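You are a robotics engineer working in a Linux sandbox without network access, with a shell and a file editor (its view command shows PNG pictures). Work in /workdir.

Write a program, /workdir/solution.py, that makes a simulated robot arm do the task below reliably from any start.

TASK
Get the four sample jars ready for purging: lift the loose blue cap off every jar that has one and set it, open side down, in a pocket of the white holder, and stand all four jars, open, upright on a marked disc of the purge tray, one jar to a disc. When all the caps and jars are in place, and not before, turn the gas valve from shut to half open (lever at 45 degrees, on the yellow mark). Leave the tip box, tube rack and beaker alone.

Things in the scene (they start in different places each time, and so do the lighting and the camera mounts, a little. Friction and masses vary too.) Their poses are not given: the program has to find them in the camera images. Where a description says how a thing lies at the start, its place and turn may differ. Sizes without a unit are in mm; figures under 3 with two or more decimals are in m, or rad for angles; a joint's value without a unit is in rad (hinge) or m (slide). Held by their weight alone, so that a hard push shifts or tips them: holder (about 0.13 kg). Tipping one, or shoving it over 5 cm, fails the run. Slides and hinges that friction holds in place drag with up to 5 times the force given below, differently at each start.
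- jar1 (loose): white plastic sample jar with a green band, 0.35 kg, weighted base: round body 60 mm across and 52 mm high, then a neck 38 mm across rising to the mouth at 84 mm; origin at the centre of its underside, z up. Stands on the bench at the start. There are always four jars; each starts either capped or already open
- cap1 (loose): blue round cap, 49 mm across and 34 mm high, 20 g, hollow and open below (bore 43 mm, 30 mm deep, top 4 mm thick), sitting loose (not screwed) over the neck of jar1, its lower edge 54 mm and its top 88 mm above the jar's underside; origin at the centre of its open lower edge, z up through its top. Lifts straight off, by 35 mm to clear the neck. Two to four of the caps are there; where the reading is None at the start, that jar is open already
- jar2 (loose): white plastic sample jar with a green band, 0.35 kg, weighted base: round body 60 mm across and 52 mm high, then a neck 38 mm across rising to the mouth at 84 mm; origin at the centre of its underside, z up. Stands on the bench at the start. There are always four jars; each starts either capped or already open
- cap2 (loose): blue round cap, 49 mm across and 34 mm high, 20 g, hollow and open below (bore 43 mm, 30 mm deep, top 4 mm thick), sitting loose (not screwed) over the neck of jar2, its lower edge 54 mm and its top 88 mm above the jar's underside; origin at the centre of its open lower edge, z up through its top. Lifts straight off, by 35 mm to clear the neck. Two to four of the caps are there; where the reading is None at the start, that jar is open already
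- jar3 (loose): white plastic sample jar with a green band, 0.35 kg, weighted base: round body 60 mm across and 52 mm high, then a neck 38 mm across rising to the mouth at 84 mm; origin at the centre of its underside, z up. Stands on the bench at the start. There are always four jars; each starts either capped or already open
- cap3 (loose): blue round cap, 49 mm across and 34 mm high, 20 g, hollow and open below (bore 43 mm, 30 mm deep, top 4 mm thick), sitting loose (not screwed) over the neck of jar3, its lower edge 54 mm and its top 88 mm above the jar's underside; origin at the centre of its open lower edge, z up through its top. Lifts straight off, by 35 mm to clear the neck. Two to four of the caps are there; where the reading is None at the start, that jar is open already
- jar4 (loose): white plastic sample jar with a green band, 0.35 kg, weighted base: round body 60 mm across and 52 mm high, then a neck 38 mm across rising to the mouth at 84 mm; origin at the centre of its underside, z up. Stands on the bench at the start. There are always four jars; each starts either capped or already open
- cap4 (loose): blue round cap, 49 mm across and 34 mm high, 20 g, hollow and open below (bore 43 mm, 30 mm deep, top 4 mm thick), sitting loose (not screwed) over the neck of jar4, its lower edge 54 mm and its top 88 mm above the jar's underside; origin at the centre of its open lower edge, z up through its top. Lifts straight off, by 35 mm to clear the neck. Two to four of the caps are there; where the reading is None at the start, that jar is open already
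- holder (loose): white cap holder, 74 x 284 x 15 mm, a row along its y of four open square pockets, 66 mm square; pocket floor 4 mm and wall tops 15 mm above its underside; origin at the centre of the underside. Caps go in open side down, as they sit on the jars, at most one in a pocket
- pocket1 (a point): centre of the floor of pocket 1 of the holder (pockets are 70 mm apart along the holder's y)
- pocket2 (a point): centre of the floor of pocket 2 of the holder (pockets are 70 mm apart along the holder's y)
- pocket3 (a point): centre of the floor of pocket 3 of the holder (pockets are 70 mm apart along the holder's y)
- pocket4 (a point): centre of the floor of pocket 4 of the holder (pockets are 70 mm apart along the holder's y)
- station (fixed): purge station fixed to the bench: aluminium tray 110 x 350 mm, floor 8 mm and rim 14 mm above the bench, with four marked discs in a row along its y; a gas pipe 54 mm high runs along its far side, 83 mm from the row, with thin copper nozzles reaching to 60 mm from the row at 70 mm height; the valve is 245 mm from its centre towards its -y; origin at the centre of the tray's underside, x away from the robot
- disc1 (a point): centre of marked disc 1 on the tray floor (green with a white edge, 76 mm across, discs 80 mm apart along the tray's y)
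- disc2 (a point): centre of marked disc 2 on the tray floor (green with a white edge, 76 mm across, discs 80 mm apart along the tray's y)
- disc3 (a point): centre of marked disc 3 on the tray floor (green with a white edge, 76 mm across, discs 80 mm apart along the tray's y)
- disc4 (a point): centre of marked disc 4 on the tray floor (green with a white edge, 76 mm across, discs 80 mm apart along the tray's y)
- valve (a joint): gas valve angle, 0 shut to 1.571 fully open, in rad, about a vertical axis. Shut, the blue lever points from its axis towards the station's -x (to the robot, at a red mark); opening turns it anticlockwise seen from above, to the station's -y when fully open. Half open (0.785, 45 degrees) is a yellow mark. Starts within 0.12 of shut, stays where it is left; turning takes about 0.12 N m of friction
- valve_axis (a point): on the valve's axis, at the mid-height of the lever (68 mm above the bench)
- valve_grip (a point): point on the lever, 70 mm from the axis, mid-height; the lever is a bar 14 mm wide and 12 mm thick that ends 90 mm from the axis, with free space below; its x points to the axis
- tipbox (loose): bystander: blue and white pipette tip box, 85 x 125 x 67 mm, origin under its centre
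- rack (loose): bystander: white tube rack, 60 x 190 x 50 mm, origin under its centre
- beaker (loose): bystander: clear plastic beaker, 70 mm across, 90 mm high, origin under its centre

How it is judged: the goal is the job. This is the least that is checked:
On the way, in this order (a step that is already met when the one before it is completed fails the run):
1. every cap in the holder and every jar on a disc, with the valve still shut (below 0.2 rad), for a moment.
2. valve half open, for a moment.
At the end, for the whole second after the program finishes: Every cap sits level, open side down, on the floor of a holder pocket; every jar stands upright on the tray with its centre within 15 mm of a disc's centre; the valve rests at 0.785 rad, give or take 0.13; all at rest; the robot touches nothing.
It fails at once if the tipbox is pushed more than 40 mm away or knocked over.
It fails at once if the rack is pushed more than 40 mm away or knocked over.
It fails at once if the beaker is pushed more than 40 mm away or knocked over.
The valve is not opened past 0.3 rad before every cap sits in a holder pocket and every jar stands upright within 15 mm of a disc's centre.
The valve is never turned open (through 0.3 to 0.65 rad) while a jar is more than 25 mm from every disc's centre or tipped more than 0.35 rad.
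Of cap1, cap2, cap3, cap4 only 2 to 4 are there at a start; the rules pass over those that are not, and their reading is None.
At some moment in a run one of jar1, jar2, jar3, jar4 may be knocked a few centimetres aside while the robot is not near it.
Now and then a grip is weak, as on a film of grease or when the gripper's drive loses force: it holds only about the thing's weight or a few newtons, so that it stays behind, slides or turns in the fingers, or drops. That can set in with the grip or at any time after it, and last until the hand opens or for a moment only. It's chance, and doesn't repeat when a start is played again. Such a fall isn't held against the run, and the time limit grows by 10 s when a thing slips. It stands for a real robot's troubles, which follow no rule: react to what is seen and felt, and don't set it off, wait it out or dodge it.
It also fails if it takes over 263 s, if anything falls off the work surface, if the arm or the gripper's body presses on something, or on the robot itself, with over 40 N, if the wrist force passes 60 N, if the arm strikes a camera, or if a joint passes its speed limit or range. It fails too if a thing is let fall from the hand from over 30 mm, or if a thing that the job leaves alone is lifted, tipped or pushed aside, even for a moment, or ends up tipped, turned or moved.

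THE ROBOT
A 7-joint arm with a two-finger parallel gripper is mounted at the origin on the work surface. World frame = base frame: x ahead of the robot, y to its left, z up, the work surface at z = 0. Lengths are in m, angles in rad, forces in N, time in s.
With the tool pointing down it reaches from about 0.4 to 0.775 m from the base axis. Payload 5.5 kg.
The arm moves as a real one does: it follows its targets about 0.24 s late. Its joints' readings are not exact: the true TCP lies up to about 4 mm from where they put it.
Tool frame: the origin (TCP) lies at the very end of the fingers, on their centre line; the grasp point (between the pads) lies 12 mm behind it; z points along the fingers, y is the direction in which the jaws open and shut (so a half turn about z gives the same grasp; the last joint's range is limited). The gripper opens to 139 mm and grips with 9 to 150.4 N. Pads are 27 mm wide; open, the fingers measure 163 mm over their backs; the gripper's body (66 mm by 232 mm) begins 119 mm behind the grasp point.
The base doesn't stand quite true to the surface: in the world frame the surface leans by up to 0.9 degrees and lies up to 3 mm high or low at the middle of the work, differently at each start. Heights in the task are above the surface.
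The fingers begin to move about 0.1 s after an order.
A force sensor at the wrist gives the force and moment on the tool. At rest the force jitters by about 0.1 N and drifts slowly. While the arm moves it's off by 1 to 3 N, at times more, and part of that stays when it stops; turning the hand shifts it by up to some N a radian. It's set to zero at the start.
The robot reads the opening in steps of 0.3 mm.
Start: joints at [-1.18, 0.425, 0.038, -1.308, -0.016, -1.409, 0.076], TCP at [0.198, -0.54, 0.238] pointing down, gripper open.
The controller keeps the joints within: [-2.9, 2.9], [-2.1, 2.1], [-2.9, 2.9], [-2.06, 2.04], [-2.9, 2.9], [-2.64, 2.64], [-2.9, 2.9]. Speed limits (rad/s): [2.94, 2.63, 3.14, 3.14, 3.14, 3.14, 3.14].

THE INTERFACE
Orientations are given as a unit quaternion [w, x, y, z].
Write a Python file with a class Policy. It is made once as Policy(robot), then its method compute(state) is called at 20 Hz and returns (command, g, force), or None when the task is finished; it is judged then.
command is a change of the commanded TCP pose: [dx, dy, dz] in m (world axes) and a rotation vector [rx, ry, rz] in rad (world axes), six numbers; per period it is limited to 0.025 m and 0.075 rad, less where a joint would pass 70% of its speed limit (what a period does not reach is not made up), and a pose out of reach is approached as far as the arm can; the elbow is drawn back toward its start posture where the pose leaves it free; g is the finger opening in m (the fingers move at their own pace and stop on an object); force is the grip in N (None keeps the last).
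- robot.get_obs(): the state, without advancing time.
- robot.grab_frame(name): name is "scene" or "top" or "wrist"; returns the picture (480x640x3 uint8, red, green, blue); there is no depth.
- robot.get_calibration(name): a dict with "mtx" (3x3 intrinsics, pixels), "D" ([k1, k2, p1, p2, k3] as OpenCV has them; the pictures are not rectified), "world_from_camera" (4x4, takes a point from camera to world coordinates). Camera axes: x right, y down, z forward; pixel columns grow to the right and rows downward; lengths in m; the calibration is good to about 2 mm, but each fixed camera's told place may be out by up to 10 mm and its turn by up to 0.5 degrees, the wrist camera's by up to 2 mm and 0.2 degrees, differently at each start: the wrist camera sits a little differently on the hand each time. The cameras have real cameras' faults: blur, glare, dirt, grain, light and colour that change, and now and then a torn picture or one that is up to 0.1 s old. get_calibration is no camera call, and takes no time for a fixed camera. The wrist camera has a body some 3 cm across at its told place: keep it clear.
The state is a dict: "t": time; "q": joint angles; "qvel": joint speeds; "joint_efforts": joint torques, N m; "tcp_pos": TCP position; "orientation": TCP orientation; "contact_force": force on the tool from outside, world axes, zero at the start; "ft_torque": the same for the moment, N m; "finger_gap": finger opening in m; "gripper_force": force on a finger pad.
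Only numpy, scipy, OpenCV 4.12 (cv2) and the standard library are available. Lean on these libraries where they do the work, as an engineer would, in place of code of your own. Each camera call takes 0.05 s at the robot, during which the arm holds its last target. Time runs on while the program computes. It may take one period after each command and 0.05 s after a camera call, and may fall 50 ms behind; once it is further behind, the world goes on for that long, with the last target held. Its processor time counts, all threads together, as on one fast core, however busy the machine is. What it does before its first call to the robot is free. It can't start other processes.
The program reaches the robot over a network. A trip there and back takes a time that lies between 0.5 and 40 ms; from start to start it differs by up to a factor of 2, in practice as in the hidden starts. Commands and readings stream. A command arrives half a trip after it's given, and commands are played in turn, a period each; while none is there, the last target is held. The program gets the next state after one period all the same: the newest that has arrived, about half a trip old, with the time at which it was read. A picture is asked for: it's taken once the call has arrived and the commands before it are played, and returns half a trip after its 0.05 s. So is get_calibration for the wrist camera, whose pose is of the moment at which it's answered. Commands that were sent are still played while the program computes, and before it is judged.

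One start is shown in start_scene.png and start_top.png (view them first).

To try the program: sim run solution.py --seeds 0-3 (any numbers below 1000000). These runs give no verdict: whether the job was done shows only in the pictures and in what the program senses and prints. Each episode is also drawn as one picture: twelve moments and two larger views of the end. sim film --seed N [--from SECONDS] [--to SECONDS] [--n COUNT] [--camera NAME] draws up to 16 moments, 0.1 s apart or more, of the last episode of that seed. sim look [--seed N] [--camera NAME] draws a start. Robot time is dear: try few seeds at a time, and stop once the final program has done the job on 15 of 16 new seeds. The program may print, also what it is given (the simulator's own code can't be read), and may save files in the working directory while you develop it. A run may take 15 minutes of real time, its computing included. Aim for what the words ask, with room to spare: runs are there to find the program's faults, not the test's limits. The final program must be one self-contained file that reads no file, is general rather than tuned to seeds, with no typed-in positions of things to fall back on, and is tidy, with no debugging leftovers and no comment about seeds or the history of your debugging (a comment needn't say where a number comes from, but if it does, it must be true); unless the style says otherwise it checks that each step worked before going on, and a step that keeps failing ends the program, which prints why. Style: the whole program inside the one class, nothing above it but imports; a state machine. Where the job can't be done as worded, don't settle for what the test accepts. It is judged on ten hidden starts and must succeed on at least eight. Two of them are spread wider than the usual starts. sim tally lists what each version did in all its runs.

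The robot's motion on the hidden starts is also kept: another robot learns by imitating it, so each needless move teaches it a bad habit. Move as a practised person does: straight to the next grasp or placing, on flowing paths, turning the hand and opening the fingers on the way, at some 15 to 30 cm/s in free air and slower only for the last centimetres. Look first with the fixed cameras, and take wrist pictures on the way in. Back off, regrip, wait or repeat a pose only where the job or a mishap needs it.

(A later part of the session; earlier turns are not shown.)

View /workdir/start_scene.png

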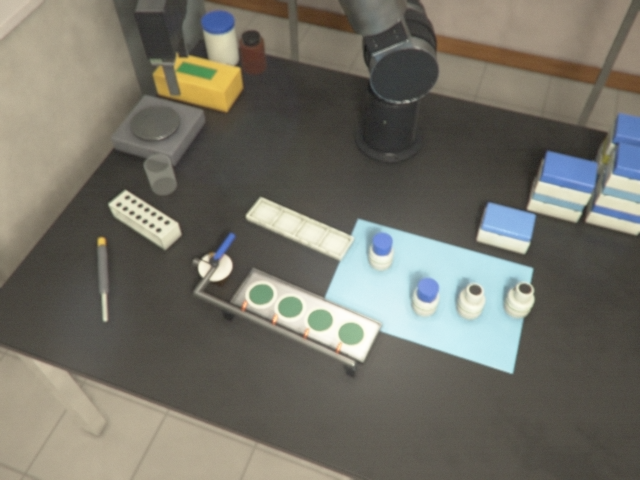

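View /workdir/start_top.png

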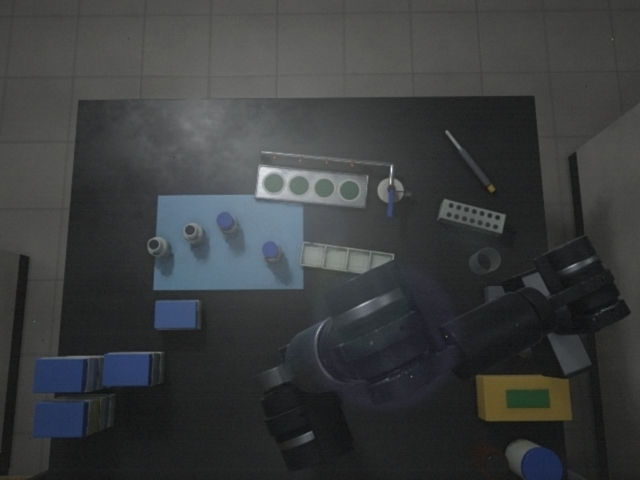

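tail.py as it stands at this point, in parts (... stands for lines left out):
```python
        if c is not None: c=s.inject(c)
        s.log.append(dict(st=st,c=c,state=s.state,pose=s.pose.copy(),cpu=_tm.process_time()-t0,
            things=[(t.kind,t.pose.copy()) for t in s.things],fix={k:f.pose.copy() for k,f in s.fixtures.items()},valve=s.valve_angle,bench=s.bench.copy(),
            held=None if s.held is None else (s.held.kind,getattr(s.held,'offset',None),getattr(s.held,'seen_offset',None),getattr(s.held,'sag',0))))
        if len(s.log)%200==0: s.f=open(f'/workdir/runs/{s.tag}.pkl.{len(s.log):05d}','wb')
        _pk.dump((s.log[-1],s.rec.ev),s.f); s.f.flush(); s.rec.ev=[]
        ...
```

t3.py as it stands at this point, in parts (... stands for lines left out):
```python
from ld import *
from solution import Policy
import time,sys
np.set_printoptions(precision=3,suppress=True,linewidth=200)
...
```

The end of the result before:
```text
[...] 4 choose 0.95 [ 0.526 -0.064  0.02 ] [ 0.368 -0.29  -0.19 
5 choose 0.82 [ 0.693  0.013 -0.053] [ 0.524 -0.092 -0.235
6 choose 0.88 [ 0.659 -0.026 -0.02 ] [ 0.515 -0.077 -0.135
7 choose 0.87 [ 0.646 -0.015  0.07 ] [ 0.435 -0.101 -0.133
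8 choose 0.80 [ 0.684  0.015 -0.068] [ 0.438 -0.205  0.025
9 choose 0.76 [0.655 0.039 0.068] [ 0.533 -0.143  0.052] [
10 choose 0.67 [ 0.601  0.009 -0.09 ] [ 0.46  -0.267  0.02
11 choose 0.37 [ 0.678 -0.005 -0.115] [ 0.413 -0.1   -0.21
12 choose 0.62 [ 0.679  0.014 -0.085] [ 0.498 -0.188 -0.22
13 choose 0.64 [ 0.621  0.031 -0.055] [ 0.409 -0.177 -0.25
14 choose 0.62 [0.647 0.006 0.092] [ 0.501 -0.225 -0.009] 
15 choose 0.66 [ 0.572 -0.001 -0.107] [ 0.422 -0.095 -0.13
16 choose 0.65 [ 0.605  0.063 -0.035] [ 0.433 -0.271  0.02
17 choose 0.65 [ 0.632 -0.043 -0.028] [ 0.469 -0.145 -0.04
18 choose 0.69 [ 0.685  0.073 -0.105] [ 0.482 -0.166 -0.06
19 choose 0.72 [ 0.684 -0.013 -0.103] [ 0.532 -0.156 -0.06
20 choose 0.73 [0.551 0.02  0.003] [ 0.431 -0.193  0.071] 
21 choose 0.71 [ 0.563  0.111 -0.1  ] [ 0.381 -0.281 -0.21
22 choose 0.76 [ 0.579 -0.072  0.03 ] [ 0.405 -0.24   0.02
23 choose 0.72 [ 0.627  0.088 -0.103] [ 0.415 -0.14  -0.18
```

```bash
cd /workdir; python3 - <<'E'
s=open('solution.py').read()
def rep(a,b):
    global s
    assert s.count(a)==1,a
    s=s.replace(a,b)
def between(a,b,c):
    global s
    i=s.index(a);j=s.index(b,i);s=s[:i]+c+s[j:]
rep("""frame[:2, 3] += self.fixtures["station"].pose[:2] - camera.station[:2]""","""frame[:3, 3] += self.fixtures["station"].pose[:3] - camera.station[:3]""")
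rep("thing.pose) > 0.014:","thing.pose) > 0.009:")
rep("yield from self.settle(0.001)","yield from self.settle(0.002)")
rep("rise > expected + 0.007","rise > expected + 0.006")
open('solution.py','w').write(s)
E
rm -f runs/22268*; time ./go.sh 5-12
```

```text
seed 5: ran (45.07 s, 1.02 s of it while the program computed)
  peaks (forces smoothed over 0.04 s; joint_speed as a share of its limit): {'wrist_N': 24.27, 'joint_speed': 0.28}
  printed:
    223055_28723
    done: caps and jars in place, valve at 0.76 rad
    reach@0.0 carry@5.0 reach@7.9 carry@10.9 reach@14.3 carry@17.6 reach@20.5 carry@23.3 reach@26.2 carry@28.6 reach@31.3 carry@34.1 reach_lever@36.8 turn@40.8 withdraw@42.9 end@43.7
seed 6: ran (55.83 s, 1.06 s of it while the program computed)
  peaks (forces smoothed over 0.04 s; joint_speed as a share of its limit): {'wrist_N': 25.56, 'joint_speed': 0.28}
  printed:
    223055_28725
    done: caps and jars in place, valve at 0.76 rad
    reach@0.0 carry@5.4 reach@8.5 carry@11.8 reach@15.3 carry@18.6 reach@21.9 carry@25.0 reach@28.3 carry@31.4 reach@34.4 carry@38.3 reach@41.9 carry@45.1 reach_lever@48.3 turn@51.6 withdraw@53.7 end@54.4
seed 7: ran (62.68 s, 1.02 s of it while the program computed)
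  peaks (forces smoothed over 0.04 s; joint_speed as a share of its limit): {'wrist_N': 25.66, 'joint_speed': 0.26}
  printed:
    223055_28726
    done: caps and jars in place, valve at 0.77 rad
    reach@0.0 carry@4.9 reach@8.2 carry@11.0 reach@13.2 carry@15.9 reach@19.7 carry@23.1 reach@26.9 carry@30.2 reach@33.8 carry@37.0 reach@40.7 carry@44.1 reach@47.7 carry@51.0 reach_lever@54.8 turn@58.4 withdraw@60.5 end@61.3
seed 8: ran (44.75 s, 1.15 s of it while the program computed)
  peaks (forces smoothed over 0.04 s; joint_speed as a share of its limit): {'wrist_N': 21.85, 'joint_speed': 0.23}
  printed:
    223055_28731
    stopped: search
    reach@0.0 carry@5.2 reach@8.5 carry@11.3 reach@14.1 carry@17.0 reach@19.9 carry@22.5 reach@25.3 carry@28.0 reach@31.3 carry@34.2 reach@37.4 search@41.6 end@43.2
seed 9: ran (52.05 s, 0.91 s of it while the program computed)
  peaks (forces smoothed over 0.04 s; joint_speed as a share of its limit): {'wrist_N': 25.46, 'joint_speed': 0.27}
  printed:
    223175_30180
    done: caps and jars in place, valve at 0.77 rad
    reach@0.0 carry@5.6 reach@8.9 carry@12.1 reach@15.1 carry@17.9 reach@20.9 carry@23.6 reach@26.3 carry@29.2 reach@32.5 carry@35.4 reach@38.2 carry@41.3 reach_lever@44.8 turn@47.8 withdraw@49.8 end@50.6
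seed 10: ran (45.74 s, 0.94 s of it while the program computed)
  peaks (forces smoothed over 0.04 s; joint_speed as a share of its limit): {'wrist_N': 26.56, 'joint_speed': 0.2}
  printed:
    223186_857
    the cap at [0.55 0.33] slipped out of the fingers
    stopped: the jar at [0.55 0.33] could not be put in its place
    reach@0.0 carry@4.9 reach@8.1 carry@10.8 reach@13.3 carry@15.8 reach@18.4 carry@21.1 search@21.6 reach@22.0 search@24.9 reach@25.8 search@28.3 reach@28.8 search@31.4 reach@31.9 search@34.5 reach@35.0 search@37.6 reach@38.1 search@40.7 reach@41.2 search@43.8 end@44.3
seed 11: ran (58.07 s, 0.42 s of it while the program computed)
  peaks (forces smoothed over 0.04 s; joint_speed as a share of its limit): {'wrist_N': 28.63, 'joint_speed': 0.31}
  printed:
    223212_8229
    the jar at [0.49 0.31] slipped out of the fingers
    stopped: the jar at [0.5 0.3] could not be put in its place
    reach@0.0 carry@4.4 reach@7.4 carry@10.0 reach@12.2 carry@15.1 reach@18.6 carry@21.8 reach@24.5 carry@27.4 reach@30.5 carry@33.0 reach@35.0 carry@38.1 search@38.7 reach@39.7 search@42.4 reach@43.1 search@45.8 reach@46.5 search@49.2 reach@49.9 search@52.6 reach@53.3 search@56.0 end@56.7
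seed 12: ran (60.16 s, 0.8 s of it while the program computed)
  peaks (forces smoothed over 0.04 s; joint_speed as a share of its limit): {'wrist_N': 26.67, 'joint_speed': 0.43}
  printed:
    223222_11045
    done: caps and jars in place, valve at 0.76 rad
    reach@0.0 carry@5.5 reach@9.2 carry@12.7 reach@15.7 carry@18.6 reach@22.1 carry@25.1 reach@28.0 carry@31.0 reach@34.7 carry@38.1 reach@41.1 carry@43.9 reach@47.2 carry@50.1 reach_lever@52.9 turn@55.9 withdraw@58.0 end@58.8
seed 5 drawn, picture: /workdir/pics/film_44_5.png
seed 6 drawn, picture: /workdir/pics/film_44_6.png
seed 7 drawn, picture: /workdir/pics/film_44_7.png
seed 8 drawn, picture: /workdir/pics/film_44_8.png
seed 9 drawn, picture: /workdir/pics/film_44_9.png
seed 10 drawn, picture: /workdir/pics/film_44_10.png
seed 11 drawn, picture: /workdir/pics/film_44_11.png
seed 12 drawn, picture: /workdir/pics/film_44_12.png
8 run

real	5m11.946s
user	0m0.033s
sys	0m0.013s
```

```bash
cd /workdir; python3 sh.py 223186_857 21.4 25 3 | cut -c1-100; python3 wi.py 223055_28731 37 44 9; cp m.png m1.png; python3 wi.py 223186_857 21 25 6; cp m.png m2.png; python3 wi.py 223212_8229 37.9 42 6; python3 -c "
import cv2,numpy as np;cv2.imwrite('m2.png',np.vstack([cv2.imread('m2.png'),cv2.imread('m.png')]))"
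```

View /workdir/m1.png

View /workdir/m2.png

```text
21.48 carry cmd [547.2 329.3 123.9  67.4] tcp [546.2 328.6  85.1] gap49.0 gf1 [ 4.3 -2.3 -2.3] 0ms [
21.62 search cmd [546.7 326.9 135.9  67.4] tcp [546.9 329.2 104.7] gap18.3 gf0 [ 2.9 -1.8 -0.6] 0ms
21.77 search cmd [546.7 326.9 148.4  67.4] tcp [547.4 328.8 124.4] gap0.7 gf0 [ 3.5 -2.3 -0.3] 0ms
21.93 search cmd [546.5 328.6 140.   67.4] tcp [547.1 327.6 137.8] gap0.3 gf0 [ 3.  -2.8  0.1] 0ms
22.18 reach cmd [544.1 323.8 124.4  67.4] tcp [547.1 327.9 142. ] gap0.3 gf0 [ 3.6 -2.6 -0. ] 0ms
22.38 reach cmd [542.7 320.9  87.5  67.4] tcp [545.5 326.3 132.2] gap46.6 gf0 [ 2.8 -2.2  1.9] 1ms
22.52 reach cmd [542.5 320.6  66.8  67.4] tcp [544.4 323.4 111.6] gap75.2 gf0 [ 3.3 -2.6  0.1] 0ms
22.68 reach cmd [542.5 320.6  62.9  67.4] tcp [542.7 321.4  86.4] gap76.9 gf0 [ 3.5 -2.4 -1. ] 0ms
22.82 reach cmd [542.5 320.6  62.9  67.4] tcp [541.8 320.5  70.4] gap76.9 gf0 [ 3.1 -2.1 -1.1] 0ms
22.98 reach cmd [542.5 320.6  62.9  67.4] tcp [542.4 320.7  65.7] gap76.9 gf0 [ 3.4 -2.1 -0.2] 0ms
23.12 reach cmd [542.5 320.6  62.9  67.4] tcp [542.8 320.8  64.6] gap76.9 gf0 [ 3.2 -2.4  0.2] 0ms
23.27 reach cmd [542.5 320.6  62.9  67.4] tcp [542.7 320.7  63.7] gap76.9 gf0 [ 3.3 -2.3  0.1] 0ms
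23.43 reach cmd [542.5 320.6  62.9  67.4] tcp [542.5 320.6  63.2] gap76.9 gf0 [ 3.3 -2.4 -0.3] 0ms
23.57 reach cmd [542.5 320.6  62.9  67.4] tcp [542.4 320.5  63. ] gap76.9 gf0 [ 3.4 -2.5  0. ] 0ms
23.73 reach cmd [542.5 320.6  62.9  67.4] tcp [542.2 320.4  62.8] gap76.9 gf0 [ 3.3 -2.4 -0.2] 0ms
23.88 reach cmd [542.5 320.6  62.9  67.4] tcp [542.1 320.3  62.7] gap76.9 gf0 [ 3.4 -2.3 -0.1] 0ms
24.02 reach cmd [542.5 320.6  62.9  67.4] tcp [542.  320.3  62.6] gap76.9 gf0 [ 3.1 -2.3 -0.2] 0ms
24.18 reach cmd [542.5 320.6  62.9  67.4] tcp [542.3 320.5  62.8] gap76.9 gf0 [ 3.4 -2.5 -0.2] 0ms
24.32 reach cmd [542.5 320.6  62.9  67.4] tcp [542.4 320.6  62.9] gap76.9 gf0 [ 3.4 -2.3 -0.1] 0ms
24.48 reach cmd [542.5 320.6  62.9  67.4] tcp [542.5 320.6  62.9] gap76.9 gf0 [ 3.3 -2.3 -0.2] 1ms
24.62 reach cmd [542.5 320.6  62.9  67.4] tcp [542.5 320.6  62.9] gap76.9 gf0 [ 3.2 -2.5  0. ] 0ms
24.77 reach cmd [542.5 320.6  62.9  67.4] tcp [542.5 320.6  62.9] gap76.9 gf0 [ 3.3 -2.2 -0.1] 0ms
24.93 search cmd [542.5 320.6  64.9  67.4] tcp [542.5 320.6  62.9] gap76.9 gf0 [ 3.4 -2.3 -0. ] 1ms
```

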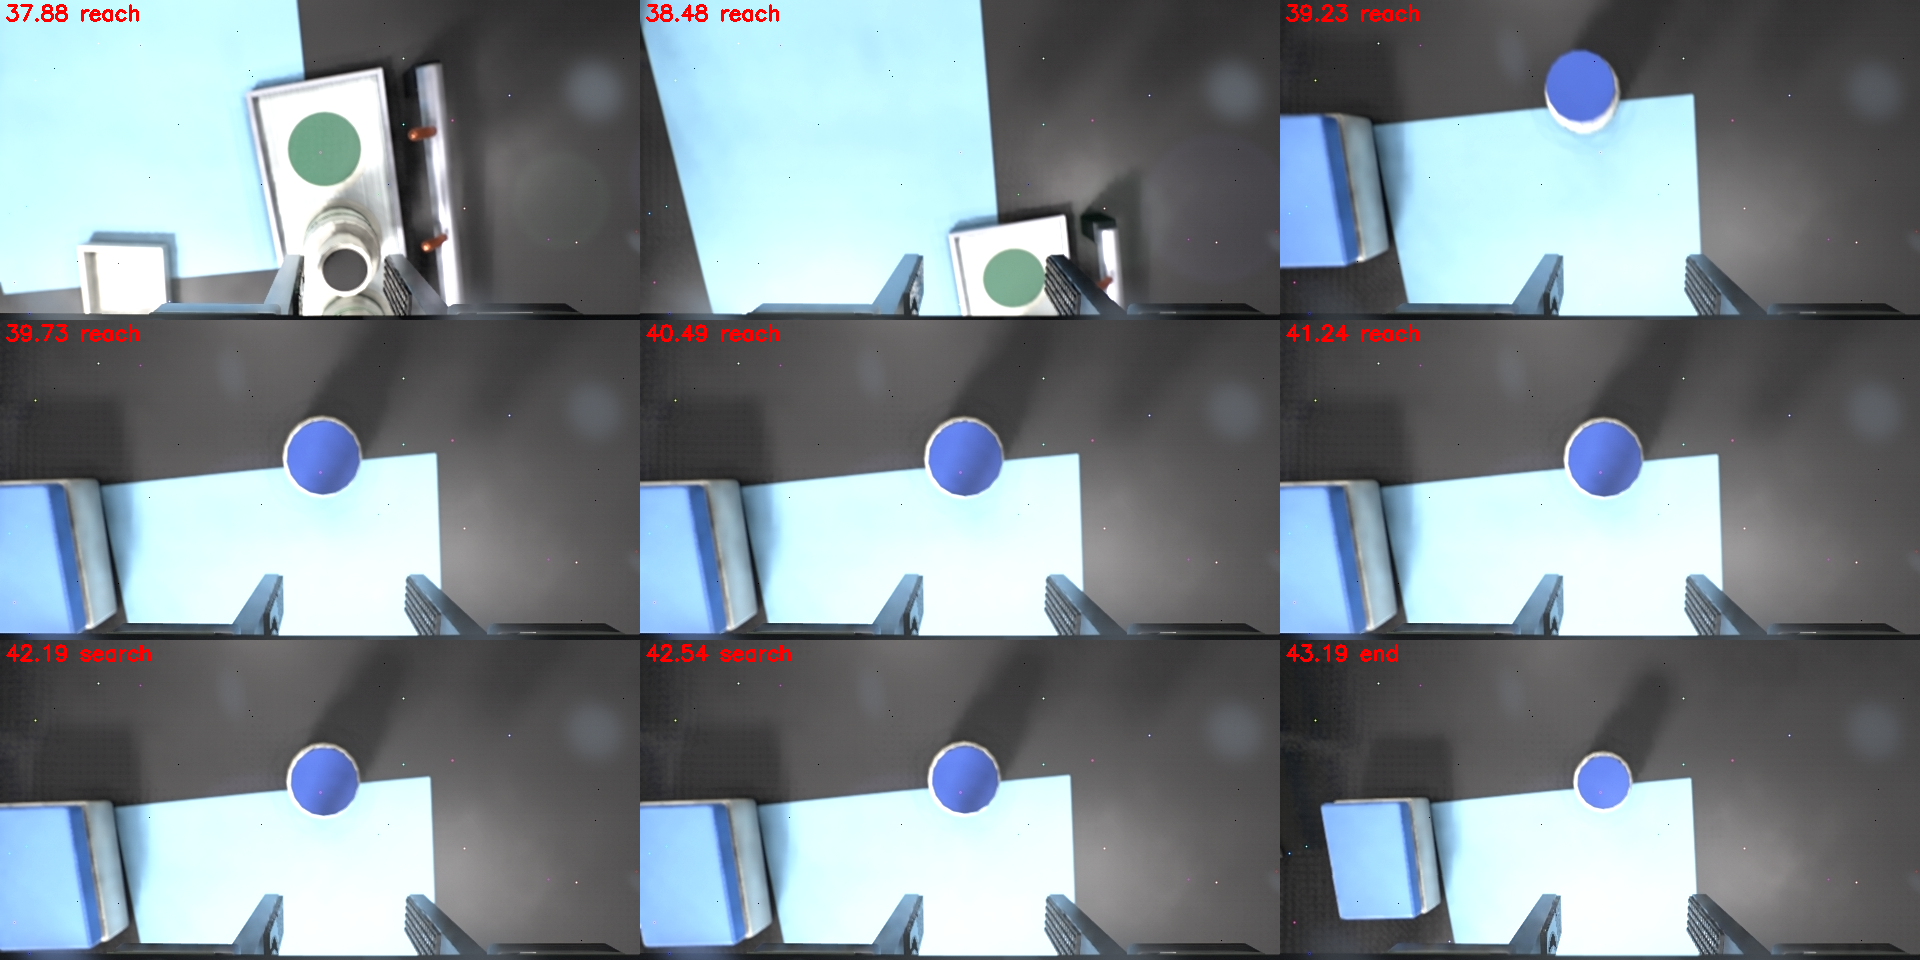

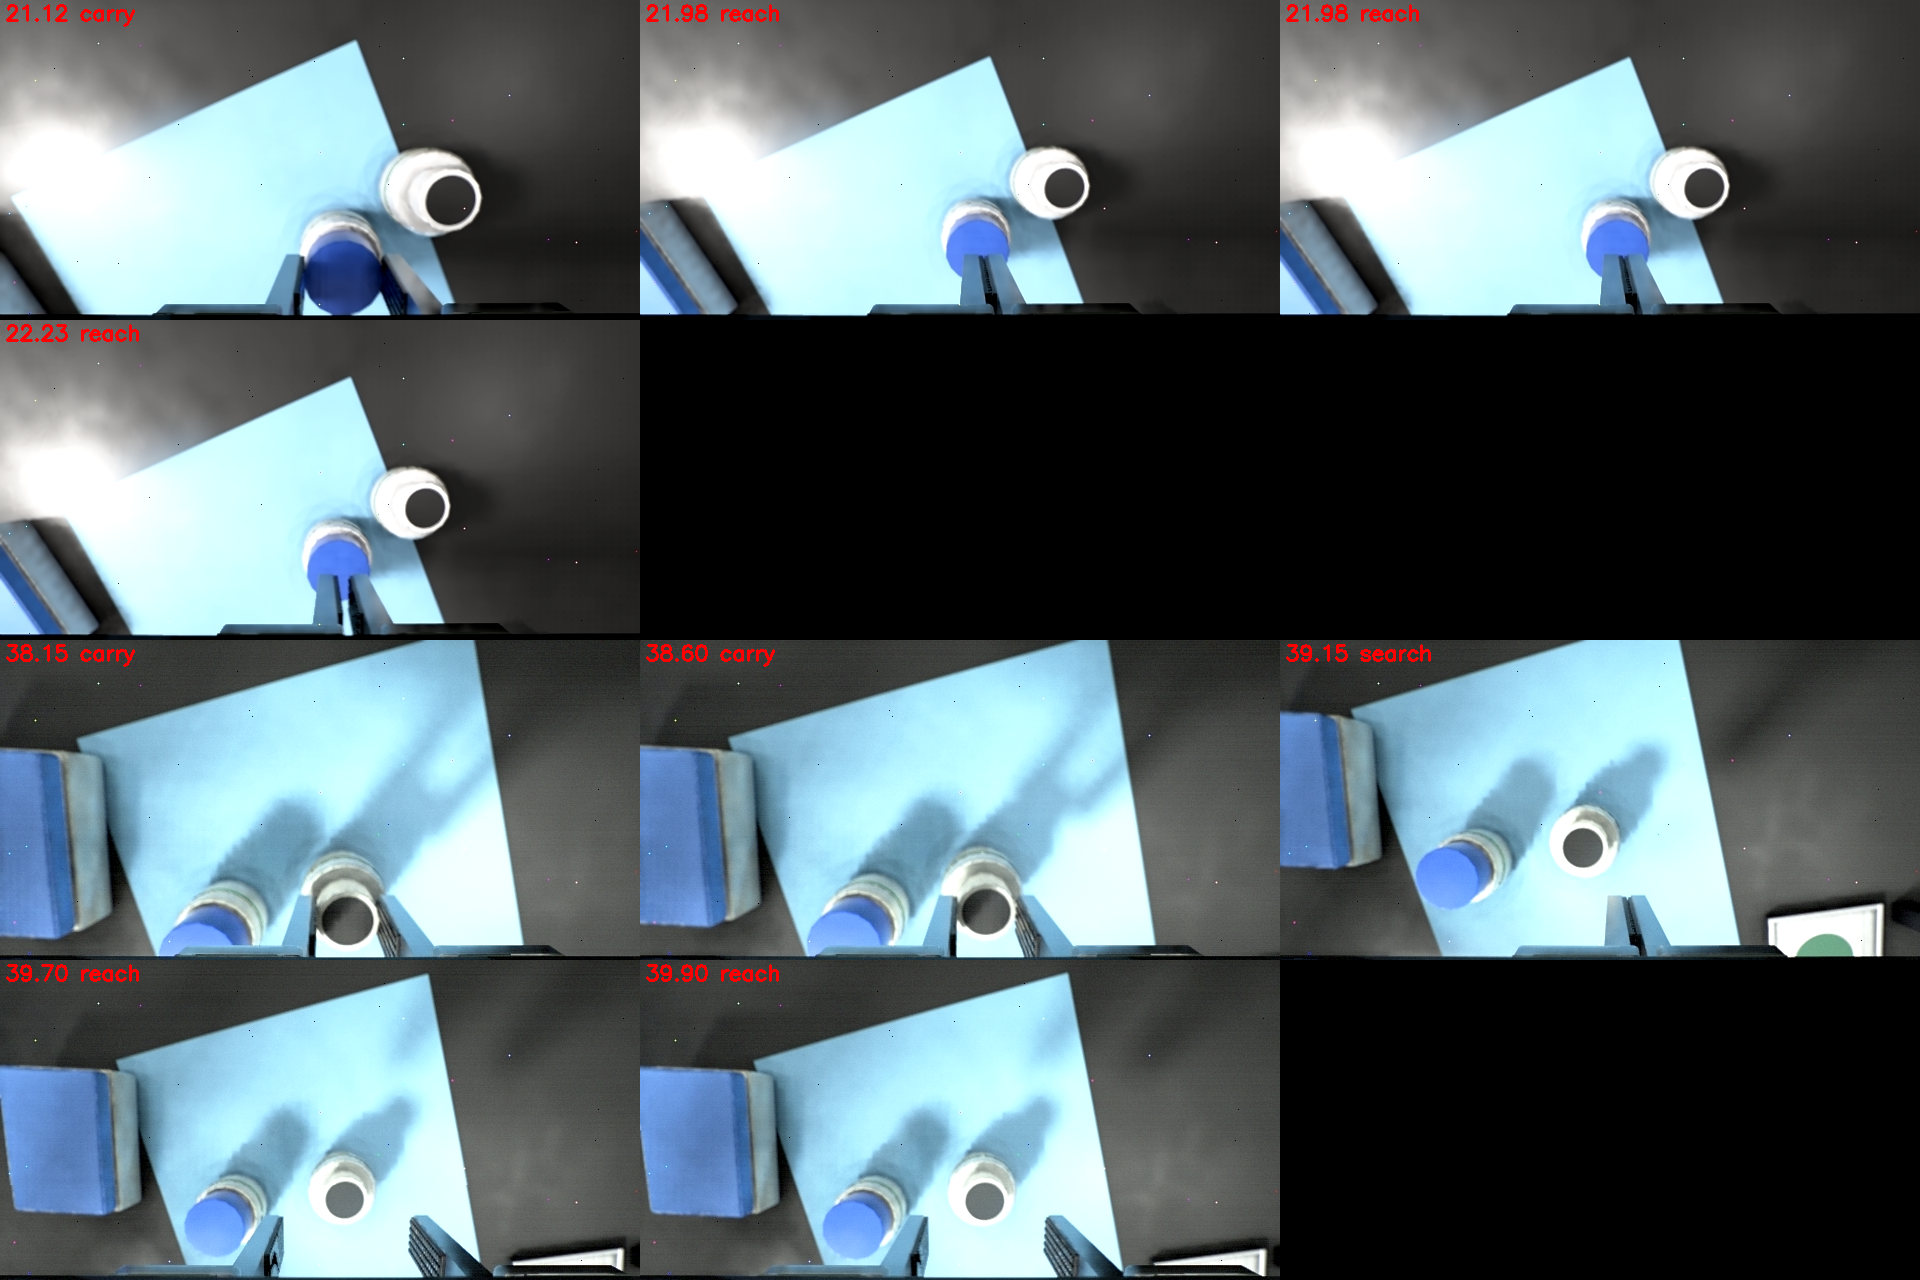

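```bash
cd /workdir; python3 - <<'E'
s=open('solution.py').read()
def rep(a,b):
    global s
    assert s.count(a)==1,a
    s=s.replace(a,b)
def between(a,b,c):
    global s
    i=s.index(a);j=s.index(b,i);s=s[:i]+c+s[j:]
rep("""        self.target = None
        self.held = None
""","""        self.target = self.held = None
        self.pose = self.turn = self.tcp = self.touch_height = None
""")
between("    def state_choose","    @staticmethod\n    def give_up",'''    def state_choose(self):
        """Pick the next job: a stray cap, else the jar nearest the tray, else the valve."""
        todo = [thing for thing in self.things if not self.in_place(thing)]
        unchecked = [thing for thing in self.things if not thing.checked and self.obs["t"] > thing.released + 2]
        if not todo and not unchecked:
            return "withdraw" if self.valve_is_set() else "reach_lever"
        tray = self.fixtures["station"].pose
        self.target = min(todo or unchecked, key=lambda thing: (thing.kind != "cap", self.distance(thing.pose, tray)))
        self.target.tries += 1
        if self.target.tries > self.MAX_TRIES:
            return self.give_up(f"the {self.describe(self.target)} could not be put in its place")
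        return "reach" if todo else "search"

    def state_reach(self):
        """Bring the open fingers round the cap or the neck, with the wrist camera looking ahead."""
        thing, yaw = self.target, self.pose[3]
        if self.distance(thing.pose, self.pose) > 0.15:
            aside = self.wrap(np.arctan2(*(thing.pose - self.pose)[1::-1]) - yaw)
            yaw += aside - np.clip(aside, -0.8, 0.8)

        def opening():
            return self.grip_for(thing).width + 0.028

        def goal():
            nonlocal yaw
            height = self.grip_for(thing).height + (self.CAP_SEAT if thing.kind == "capped" else 0)
            place = thing.pose[:3] + (0, 0, height)
            yaw = self.best_yaw(place, opening(), yaw, thing)
            return np.r_[place, yaw]

        outcome = yield from self.travel(goal, opening, 0.03, 0.038, lambda: self.confirmed(thing),
                                         lambda: self.in_place(thing))
        if outcome == "touch":
            print(f"bumped into something at the {self.describe(thing)}")
        return {"there": "grasp", "cancelled": "choose"}.get(outcome, "search")

    def state_grasp(self):
        """Close the fingers and check by their gap what is between them."""
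        thing = self.target
        grip = self.grip_for(thing)
        yield from self.close(grip.force)
        if abs(self.obs["finger_gap"] - grip.width) > 0.005:
            print(f"missed the {self.describe(thing)}")
            yield from self.open(self.obs["finger_gap"] + 0.02)
            return "search"
        if thing.kind == "capped":
            jar, thing = thing, self.new_thing("cap", thing.pose + (0, 0, self.CAP_SEAT, 0))
            jar.kind, thing.jar = "open", jar
            self.things.append(thing)
        self.held = SimpleNamespace(thing=thing, grip=grip, rest=None, sag=0.0, retried=False,
                                    height=self.tcp[2] - thing.pose[2] + self.bench_row(thing.pose) @ self.bench)
        if thing.kind == "open":
            self.look_wrist()
        return "carry"

    def state_carry(self):
        """Carry the thing to its pocket or disc and lower it until it is felt to stand there."""
        held, yaw = self.held, self.pose[3]
        thing, grip = held.thing, held.grip
        fixture, index = self.destination(thing)

        def goal():
            nonlocal yaw
            place = self.places(thing)[index] + (0, 0, grip.height)
            yaw = self.best_yaw(place, grip.width + 0.012, yaw, thing)
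            return np.r_[place, yaw]

        lift = 0.042 if thing.jar and not held.retried else 0.015
        outcome = yield from self.travel(goal, lambda: 0.0, lift, 0.028, lambda: fixture.confirmed,
                                         lambda: self.obs["finger_gap"] < grip.width - 0.006)
        if outcome == "cancelled":
            return "lost"
        place = self.places(thing)[index]
        if outcome == "touch" and held.sag < 0.003:
            row = self.bench_row(place) - self.bench_row(thing.pose)
            rise = self.touch_height - held.height - (place[2] - fixture.pose[2])
            if thing.kind == "cap" and rise > row @ self.bench + 0.006 and not held.retried:
                print("the cap may be standing on a wall of the holder: looking again")
                held.retried, fixture.confirmed, fixture.views, fixture.anchors = True, False, [], []
                return "carry"
            self.bench_clues.append((*row, rise, 0.001, 0.0025))
        thing.pose = np.r_[place, 0]
        return "release"

    def state_release(self):
        """Let go; the pictures on the way out check that the thing stands where it should."""
        thing, grip, self.held = self.held.thing, self.held.grip, None
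        thing.released, thing.checked, thing.jar = self.obs["t"], False, None
        thing.sightings.clear()
        self.level_bench()
        yield from self.open(grip.width + 0.012, look=True)
        return "choose"

    def state_lost(self):
        """The thing has left the fingers somewhere near here."""
        self.target, self.held = self.held.thing, None
        self.target.pose[:2], self.target.released = self.tcp[:2], np.inf
        self.level_bench()
        print(f"the {self.describe(self.target)} slipped out of the fingers")
        return "search"

    def state_search(self):
        """Look for the target from above; failing that, everywhere and from another side."""
        thing = self.target
        thing.sightings.clear()
        for height, turn in ((0.135, 0), (0.2, 0), (0.16, 0.8), (0.2, 0.8)):
            outward = np.arctan2(thing.pose[1], thing.pose[0])
            yaw = self.pose[3] + turn * (1 if self.pose[3] < outward else -1)
            above = np.r_[thing.pose[:2], height, np.clip(yaw, outward - self.MAX_TWIST, outward + self.MAX_TWIST)]
            yield from self.travel(lambda: above, lambda: 0.077, 0, 0)
            for _ in range(3):
                view = self.look_wrist()
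                if thing.jar and thing.jar.kind == "capped":
                    self.things = [other for other in self.things if other is not thing]
                    return "choose"
                if self.confirmed(thing):
                    return "choose"
            self.look_everywhere(thing, view)
        return self.give_up(f"the {self.describe(thing)} is not to be seen standing upright")

    def state_reach_lever(self):
        """Bring the fingers round the lever, checking the caps and jars on the way."""
        self.valve_tries += 1
        if self.valve_tries > self.MAX_TRIES:
            return self.give_up("the valve could not be set to half open")
        self.target = self.fixtures["lever"]
        self.target.sightings.clear()
        outcome = yield from self.travel(lambda: self.lever_grip(self.valve_angle), lambda: 0.04, 0.03, 0.03,
                                         lambda: len(self.target.sightings) > 1 or self.valve_tries > 2,
                                         lambda: not all(self.in_place(thing) for thing in self.things))
        return "turn" if outcome == "there" else "choose"

    def state_turn(self):
        """Grip the lever, check once more that all is in place, and swing it to the yellow mark."""
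        yield from self.close(20.0, look=True)
        if abs(self.obs["finger_gap"] - 2 * self.LEVER_HALF) > 0.005:
            print("missed the lever")
        elif self.all_in_place():
            start = self.valve_angle
            slack = self.pose - self.lever_grip(start)
            for share in np.linspace(0, 1, 8 + int(20 * abs(self.HALF_OPEN - start)))[1:]:
                self.valve_angle = start + (self.HALF_OPEN - start) * self.ease(share)
                yield self.command(self.lever_grip(self.valve_angle) + slack * (1 - share))
            yield from self.settle(0.0015)
        yield from self.open(0.034)
        return "choose"

    def state_withdraw(self):
        """Rise clear, and check the lever and everything else a last time."""
        self.target = self.fixtures["lever"]
        self.target.sightings.clear()
        above = np.r_[self.pose[:2], max(self.pose[2], 0.125), self.pose[3]]
        yield from self.travel(lambda: above, lambda: self.gap, 0, 0)
        self.look_wrist()
        self.look_fixed()
        if not (self.valve_is_set() and self.all_in_place()):
            return "choose"
        print(f"done: caps and jars in place, valve at {self.valve_angle:.2f} rad")
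        return "end"

''')
rep("""        return SimpleNamespace(kind=kind, pose=np.array(pose, float), sightings=deque(maxlen=6), tries=0)
""","""        return SimpleNamespace(kind=kind, pose=np.array(pose, float), sightings=deque(maxlen=6), jar=None,
                               released=np.inf, checked=False, tries=0)
""")
between("        for item in [*self.fixtures.values()","    def places",'''        for fixture in self.fixtures.values():
            fixture.pose[2] = self.bench_row(fixture.pose) @ self.bench
        for thing in self.standing():
            thing.pose[2] = self.bench_row(thing.pose) @ self.bench + self.floor_under(thing)

    def floor_under(self, thing):
        """Height above the bench of what the thing stands on; across an edge it is partly raised."""
        radius = self.CAP_R if thing.kind == "cap" else self.JAR_R
        on_tray, on_holder = (np.max(np.abs(self.to_local(self.fixtures[name].pose, thing.pose[:3])[:2]) - half)
                              for name, half in (("station", self.TRAY_HALF), ("holder", self.HOLDER_HALF)))
        if on_tray < -radius:
            return self.TRAY_FLOOR
        if thing.kind == "cap" and self.distance(self.places(thing), thing.pose).min() < self.IN_PLACE:
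            return self.HOLDER_FLOOR
        return 0.7 * self.HOLDER_TOP if min(on_tray, on_holder) < radius - 0.012 else 0.0

    def standing(self):
        return [thing for thing in self.things if not self.held or thing is not self.held.thing]

''')
between("    def in_place","    def destination",'''    def in_place(self, thing):
        """Set down by the hand, and still at a pocket's or a disc's centre."""
        return thing.released < np.inf and self.distance(self.places(thing), thing.pose).min() < self.IN_PLACE

    def all_in_place(self):
        return all(self.in_place(thing) and thing.checked for thing in self.things)

    def valve_is_set(self):
        return abs(self.valve_angle - self.HALF_OPEN) < 0.07

''')
rep("    HALF_OPEN = np.pi / 4\n","    HALF_OPEN, IN_PLACE = np.pi / 4, 0.0105\n")
rep("    INNER_REACH, WORK_CENTRE = 0.42, (0.5, 0.0)\n    MAX_TRIES = 6","    INNER_REACH, MAX_TWIST = 0.42, 2.3\n    WORK_CENTRE, WORK_HALF = (0.5, 0.0), (0.32, 0.62)\n    MAX_TRIES = 7")
rep("< 2.3]","< self.MAX_TWIST]")
rep("radius=0.0245, force=15.0)","radius=0.0245, force=15.0, feel=0.0065)")
rep("radius=0.030, force=20.0)","radius=0.030, force=20.0, feel=0.012)")
rep("""        boxes = self.obstacles(self.held)
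""","""        boxes = self.obstacles(self.held and self.held.thing)
""")
rep("""            grip = self.grip_for(self.held)
            radius, below = max(radius, grip.radius), grip.height
""","""            radius, below = max(radius, self.held.grip.radius), self.held.grip.height
""")
rep("""        if not self.held:
            last""","""        if drop and not self.held:
            last""")
between("    def travel","    def pushed_back",'''    def travel(self, goal, opening, lift, drop, ready=lambda: True, cancelled=lambda: False):
        """Flow to goal(), which wrist pictures keep correcting; the last drop waits for ready().

        A load is lowered a little past the goal, feeling for the floor. Returns "there", "touch"
        (something pushed back from below), "unsure" (never ready) or "cancelled".
        """
        if self.tcp[2] > 0.125:
            lift = 0.0
        clear_height, aim = self.pose[2] + 0.7 * lift, goal()
        along, path, speeds = self.plan(aim, lift, drop, opening() or self.obs["finger_gap"])
        gate, end = along[-1] - drop, along[-1]
        last = end + (self.held.grip.feel if self.held else 0)
        s = speed = waited = 0.0
        wanted, eased, shift = np.zeros((3, 4))
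        since_picture, risen, cleared, settling = 0, lift == 0, drop == 0, 0
        while not cancelled():
            if s > gate and self.pushed_back(2.5 if self.held else 8.0):
                self.touch_height = self.tcp[2]
                yield self.command(np.r_[self.pose[:2], self.tcp[2], self.pose[3]])
                return "touch"
            settling += s >= last
            if settling > 10 or settling and np.linalg.norm(self.tcp - self.pose[:3]) < (0.002 if self.held else 0.004):
                return "there"
            risen = risen or self.tcp[2] > clear_height or s > 0.1
            if risen:
                self.gap = opening()

            # A picture holds the arm for a period, so the steps before and after it are longer.
            interval = 4 if end - s < 0.3 and not self.held else 6
            looking = risen and s < end - 0.012
            since_picture = min(since_picture + 1, interval if looking else 2)
            if since_picture == interval:
                self.look_wrist()
                since_picture, latest = 0, goal() - aim
                if not cleared or np.all(np.abs(latest - wanted) < 0.005) or s < gate:
                    wanted = latest
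            dt = self.DT * (1.5 if looking and since_picture in (0, interval - 1) else 1)
            eased += 0.4 * (wanted - eased)
            shift += np.clip(0.4 * (eased - shift), -self.SHIFT_STEP, self.SHIFT_STEP)

            if drop and gate - 0.03 < s <= gate:
                waited += dt
                cleared = ready() and np.all(np.abs(wanted - shift) < (0.003, 0.003, 0.003, 0.1))
                if waited > 2.0 and not self.held and not ready() or waited > 5.0:
                    return "unsure"
                cleared = cleared or waited > 2.0 and bool(self.held)
            speed = min(speed + self.ACCEL * dt, np.interp(s + speed * dt, along, speeds))
            if self.held:
                speed = min(speed, self.CREEP + 4 * max(end - 0.006 - self.held.sag - s, 0))
                self.force = self.LIGHT_GRIP if s > gate else self.held.grip.force
            else:
                speed = min(speed, 0.02 + np.sqrt(self.ACCEL * (end - s)))
            if not cleared:
                speed = min(speed, np.sqrt(1.5 * self.ACCEL * max(gate - s, 0)))
            s = min(s + speed * dt, last if cleared else max(gate, 0))
            pose = np.array([np.interp(s, along, column) for column in path.T])
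            yield self.command(pose + shift - (0, 0, max(s - end, 0), 0))
        return "cancelled"

''')
rep("    INNER_REACH, MAX","    SHIFT_STEP = np.array([0.006, 0.006, 0.006, 0.04])\n    INNER_REACH, MAX")
rep("centre, reach = np.r_[self.WORK_CENTRE, 0, 0], (0.32, 0.6)","centre, reach = np.r_[self.WORK_CENTRE, 0, 0], self.WORK_HALF")
rep("""        tiles = [centre + (0, y, 0, 0) for y in (-0.1, 0.2, 0.5)]
        jars = [c for kind in ("capped", "open") for c in candidates(kind, tiles, (reach[0], 0.16), 0.006)]
""","""        tiles = [centre + (0, y, 0, 0) for y in (-0.45, -0.15, 0.15, 0.45)]
        jars = [c for kind in ("capped", "open") for c in candidates(kind, tiles, (reach[0], 0.17), 0.006)]
""")
between("    def look_fixed","    def track_fixture",'''    def look_fixed(self):
        """See with a fixed camera that the things still stand where they were; a jar may get knocked."""
        view = self.take_view("scene" if self.cameras["scene"].station is not None else "top")
        for thing in self.things:
            if self.distance(thing.pose, self.tcp) < 0.06 or thing.kind == "cap" and thing.checked:
                continue
            pose, score = self.spot(view, thing, thing.kind, thing.pose, 0.012 if thing.kind == "cap" else 0.11)
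            if score > 0.65:
                if self.distance(pose, thing.pose) < 0.008:
                    thing.checked = True
                elif thing.kind != "cap":
                    thing.pose = pose
                    thing.sightings.clear()

    def look_everywhere(self, thing, wrist_view):
        """Move a missing thing to its best match in the whole work area, if there is a fair one."""
        centres = self.grid((-0.2, 0, 0.2), np.arange(-2.5, 3) * 0.2, (0,), (0,)) + (*self.WORK_CENTRE, self.bench[0], 0)
        tiles = [(view, centres, 0.11) for view in (self.take_view("scene"), self.take_view("top"))]
        tiles.append((wrist_view, thing.pose + self.grid(*[(-0.1, 0, 0.1)] * 2, (0,), (0,)), 0.06))
        pose, score = max((self.spot(view, thing, thing.kind, centre, reach)
                           for view, middles, reach in tiles for centre in middles), key=lambda found: found[1])
        if score > 0.6 and np.linalg.norm(pose[:2]) > 0.3:
            thing.pose = pose
            self.level_bench()

    def look_wrist(self):
        """Take a wrist picture and bring everything that it shows up to date."""
        view = self.take_view("wrist")
        for side in (-1, 1):
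            centre = (0, side * (self.obs["finger_gap"] + self.FINGER_THICK) / 2)
            finger = self.rectangle((self.PAD_HALF + 0.003, self.FINGER_THICK / 2 + 0.003), centre)
            self.mask_out(view, finger, (0.002, -0.1))
        if self.held:
            self.watch_load(view)
        if not any(thing.kind == "open" and self.floor_under(thing) for thing in self.standing()):
            self.track_fixture(view, "station")
        for kind in ("holder", "tipbox"):
            self.track_fixture(view, kind)
        if self.target is self.fixtures["lever"]:
            self.track_lever(view)
        for thing in self.standing():
            self.track_thing(view, thing)
        self.level_bench()
        return view

    def watch_load(self, view):
        """Measure how far a held jar has slid down in the fingers, then mask the load out."""
        held, grip = self.held, self.held.grip
        if held.thing.kind == "open":
            hand = np.r_[view.base[:3, 3] - (0, 0, grip.height), np.arctan2(view.base[1, 0], view.base[0, 0])]
            pose, score = self.fit([view], "open", hand, 0.002)
            if score > 0.5:
                # The camera looks from the side, so a jar that sinks seems to come towards it.
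                eye = self.to_local(hand, view.eye)
                depth = self.to_local(hand, pose[:3])[0] * (eye[2] - grip.top) / eye[0]
                held.rest = depth if held.rest is None else held.rest
                held.sag = max(0.0, depth - held.rest)
        self.mask_out(view, self.circle(grip.radius + 0.004), (grip.height - grip.top, grip.height))

''')
between("    def track_lever","    def record",'''    def track_lever(self, view):
        lever, pose = self.fixtures["lever"], self.lever_pose(self.valve_angle)
        if self.probe(view, "lever", pose)[1] < 0.6:
            return
        pose, score = self.scan([view], "lever", pose, (0.008, 0.008), 0.002, 1, pose[3] + np.arange(-5, 6) * 0.05)[0]
        if score > 0.45:
            x, y, _ = self.to_local(self.lever_pose(0), self.to_world(pose, (-self.LEVER_GRIP, 0, 0)))
            lever.sightings.append(np.arctan2(-y, -x))
            self.valve_angle = np.median(list(lever.sightings)[-3:])

    def track_thing(self, view, thing):
        if self.probe(view, thing.kind, thing.pose)[1] < 0.6:
            return
        reach = 0.1 if thing is self.target else 0.05
        pose, score = self.spot(view, thing, thing.kind, thing.pose, reach)
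        if thing.kind != "cap" and score < 0.6 and thing.released == np.inf:
            other_kind = "open" if thing.kind == "capped" else "capped"
            other_pose, other_score = self.spot(view, thing, other_kind, thing.pose, 0.03)
            if other_score > 0.75:
                thing.kind, pose, score = other_kind, other_pose, other_score
        if score < (0.45 if self.distance(pose, thing.pose) < 0.025 else 0.7):
            return
        self.record(thing, view, pose, self.feature_height(thing.kind))
        thing.checked |= self.distance(pose, thing.pose) < 0.008
        recent = [past.at(thing.pose[2]) for past in thing.sightings if past.t > view.t - 1.2][-3:]
        if len(recent) > 1:
            thing.pose[:2] = np.median((recent + recent[-1:])[:3], axis=0)

    def feature_height(self, kind):
        """Height above its origin of what is best seen of a thing."""
        return {"cap": self.CAP_H / 2, "capped": self.CAP_SEAT + self.CAP_H / 2, "open": self.JAR_TOP}[kind]

''')
between("    def spot","    # ------------------------------------------------------------------ outline",'''    def spot(self, view, thing, kind, centre, reach):
        """The best (pose, score) round a centre that neither overlaps nor is the image of another thing."""
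        depth, avoid = view.eye[2] - centre[2] - self.feature_height(kind), []
        for other in self.standing():
            if other is not thing and other.jar is not thing:
                scale = depth / (view.eye[2] - other.pose[2] - self.feature_height(other.kind))
                avoid += [other.pose[:2], view.eye[:2] + (other.pose[:2] - view.eye[:2]) * scale]
        found = self.scan([view], kind, centre, (reach, reach), 0.004, 2, avoid=avoid)
        return found[0] if found else (centre, 0.0)

    def confirmed(self, thing):
        """Whether two fresh wrist pictures agree with where the thing is taken to be."""
        return sum(past.t > self.obs["t"] - 2 and self.distance(past.at(thing.pose[2]), thing.pose) < 0.003
                   for past in thing.sightings) > 1

''')
rep("count, yaws=(0,)):\n        \"\"\"The best few","count, yaws=(0,), avoid=()):\n        \"\"\"The best few")
rep("""        peaks = peaks[np.argsort(-best.flat[peaks])[:count]]
""","""        for point in avoid:
            peaks = peaks[self.distance(centre[:2] + changes[peaks, :2], point) > 0.04]
        peaks = peaks[np.argsort(-best.flat[peaks])[:count]]
""")
rep("""            return [(np.vstack(discs), "green", 1, 1.0)]
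""","""            rim = self.outline(self.rectangle(self.TRAY_HALF), self.TRAY_TOP, self.TRAY_TOP, eye, 0.04)
            return [(np.vstack(discs), "green", 1, 0.88), (rim, "light", 1, 0.12)]
""")
rep('"station": 0.7','"station": 0.66')
open('solution.py','w').write(s)
s=open('tail.py').read()
i=s.index("held=None if");j=s.index("\n",i)
s=s[:i]+"held=None if s.held is None else (s.held.thing.kind,s.held.sag)))"+s[j:]
open('tail.py','w').write(s)
s=open('solution.py').read().replace("        self.things = []\n        for score","        self.things = [];self.dbg=sorted(jars,key=lambda c:-c[0])\n        for score")
open('sol_dbg.py','w').write(s)
s=open('t3.py').read().replace('from solution','from sol_dbg')
s=s[:s.index("    print(k")]+"""    J=[]
    for c in P.dbg:
        if all(P.distance(c[2],j[2])>.05 for j in J):J.append(c)
    print(k,r,f'{time.process_time()-t:.2f}',P.fixtures['station'].pose,P.fixtures['holder'].pose,*[f'{c[1][0]}{c[0]:.2f}' for c in J[:5]],J[4][2][:2])
"""
open('t3.py','w').write(s)
E
OMP_NUM_THREADS=1 python3 t3.py
```

```text
0 choose 0.94 [0.658 0.149 0.    0.107] [ 0.519 -0.21   0.    -0.115] c1.41 c1.41 c1.41 c1.39 c0.54 [0.43  0.242]
1 choose 0.85 [ 0.686 -0.033  0.    -0.12 ] [ 0.477 -0.103  0.    -0.013] o1.51 c1.44 c1.39 c1.37 c0.54 [0.543 0.235]
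2 choose 0.95 [ 0.677 -0.002  0.    -0.103] [ 0.416 -0.187  0.    -0.194] o1.71 c1.36 c1.36 c1.36 c0.52 [ 0.584 -0.242]
3 choose 0.96 [ 0.607 -0.     0.    -0.098] [ 0.393 -0.206  0.    -0.228] o1.59 c1.49 c1.45 c1.43 o0.48 [ 0.497 -0.413]
4 choose 0.91 [ 0.526 -0.064  0.     0.022] [ 0.368 -0.291  0.    -0.19 ] o1.58 o1.58 c1.47 c1.42 o0.66 [ 0.489 -0.466]
5 choose 0.92 [ 0.693  0.013  0.    -0.053] [ 0.524 -0.092  0.    -0.235] o1.51 o1.34 c1.28 c1.21 c0.57 [0.39  0.165]
6 choose 0.87 [ 0.659 -0.026  0.    -0.022] [ 0.515 -0.077  0.    -0.135] o1.50 c1.36 c1.33 c1.30 o0.51 [ 0.537 -0.546]
7 choose 0.86 [ 0.646 -0.015  0.     0.068] [ 0.435 -0.101  0.    -0.133] c1.40 c1.34 c1.33 c1.29 o0.50 [ 0.51  -0.495]
8 choose 0.87 [ 0.684  0.015  0.    -0.07 ] [ 0.438 -0.205  0.     0.025] c1.55 c1.49 c1.49 c1.44 o0.58 [ 0.561 -0.456]
9 choose 0.84 [0.655 0.039 0.    0.068] [ 0.533 -0.143  0.     0.052] o1.33 c1.29 c1.23 c1.20 o0.49 [ 0.489 -0.438]
10 choose 0.80 [ 0.601  0.009  0.    -0.09 ] [ 0.46  -0.267  0.     0.027] o1.53 c1.38 o1.37 c1.35 c0.65 [0.502 0.128]
11 choose 0.51 [ 0.677 -0.005  0.    -0.115] [ 0.413 -0.1    0.    -0.21 ] c1.47 c1.34 c1.31 c1.29 o0.46 [ 0.556 -0.423]
12 choose 0.99 [ 0.678  0.014  0.    -0.085] [ 0.498 -0.188  0.    -0.22 ] c1.42 c1.41 c1.41 c1.37 o0.65 [ 0.204 -0.29 ]
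13 choose 1.01 [ 0.621  0.031  0.    -0.06 ] [ 0.409 -0.177  0.    -0.253] c1.47 c1.41 c1.39 c1.36 o0.51 [ 0.521 -0.432]
14 choose 0.99 [0.647 0.006 0.    0.092] [ 0.501 -0.224  0.    -0.009] c1.44 c1.40 c1.38 c1.36 o0.43 [ 0.64  -0.281]
15 choose 0.95 [ 0.572 -0.001  0.    -0.11 ] [ 0.422 -0.095  0.    -0.132] o1.62 c1.48 c1.44 c1.43 c0.57 [0.404 0.248]
16 choose 0.92 [ 0.605  0.063  0.    -0.037] [ 0.434 -0.271  0.     0.029] c1.40 c1.39 c1.39 c1.35 o0.58 [ 0.188 -0.266]
17 choose 0.83 [ 0.632 -0.043  0.    -0.028] [ 0.469 -0.145  0.    -0.05 ] c1.47 c1.41 c1.39 c1.35 c0.47 [ 0.556 -0.288]
18 choose 0.84 [ 0.685  0.072  0.    -0.105] [ 0.482 -0.166  0.    -0.068] c1.37 c1.27 c1.26 c1.24 c0.56 [ 0.591 -0.167]
19 choose 0.84 [ 0.684 -0.013  0.    -0.103] [ 0.532 -0.156  0.    -0.067] o1.64 c1.52 c1.48 c1.45 o0.57 [ 0.194 -0.253]
20 choose 0.89 [0.55  0.019 0.    0.003] [ 0.431 -0.193  0.     0.071] o1.71 c1.40 c1.38 c1.38 c0.53 [ 0.295 -0.569]
21 choose 0.91 [ 0.563  0.111  0.    -0.1  ] [ 0.381 -0.281  0.    -0.215] o1.53 c1.39 c1.35 c1.34 o0.68 [ 0.578 -0.406]
22 choose 0.90 [ 0.579 -0.072  0.     0.03 ] [ 0.404 -0.24   0.     0.022] c1.52 c1.48 c1.44 c1.43 o0.53 [ 0.375 -0.505]
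23 choose 0.86 [ 0.627  0.088  0.    -0.103] [ 0.415 -0.14   0.    -0.186] c1.51 c1.49 c1.49 c1.49 c0.50 [ 0.535 -0.158]
```

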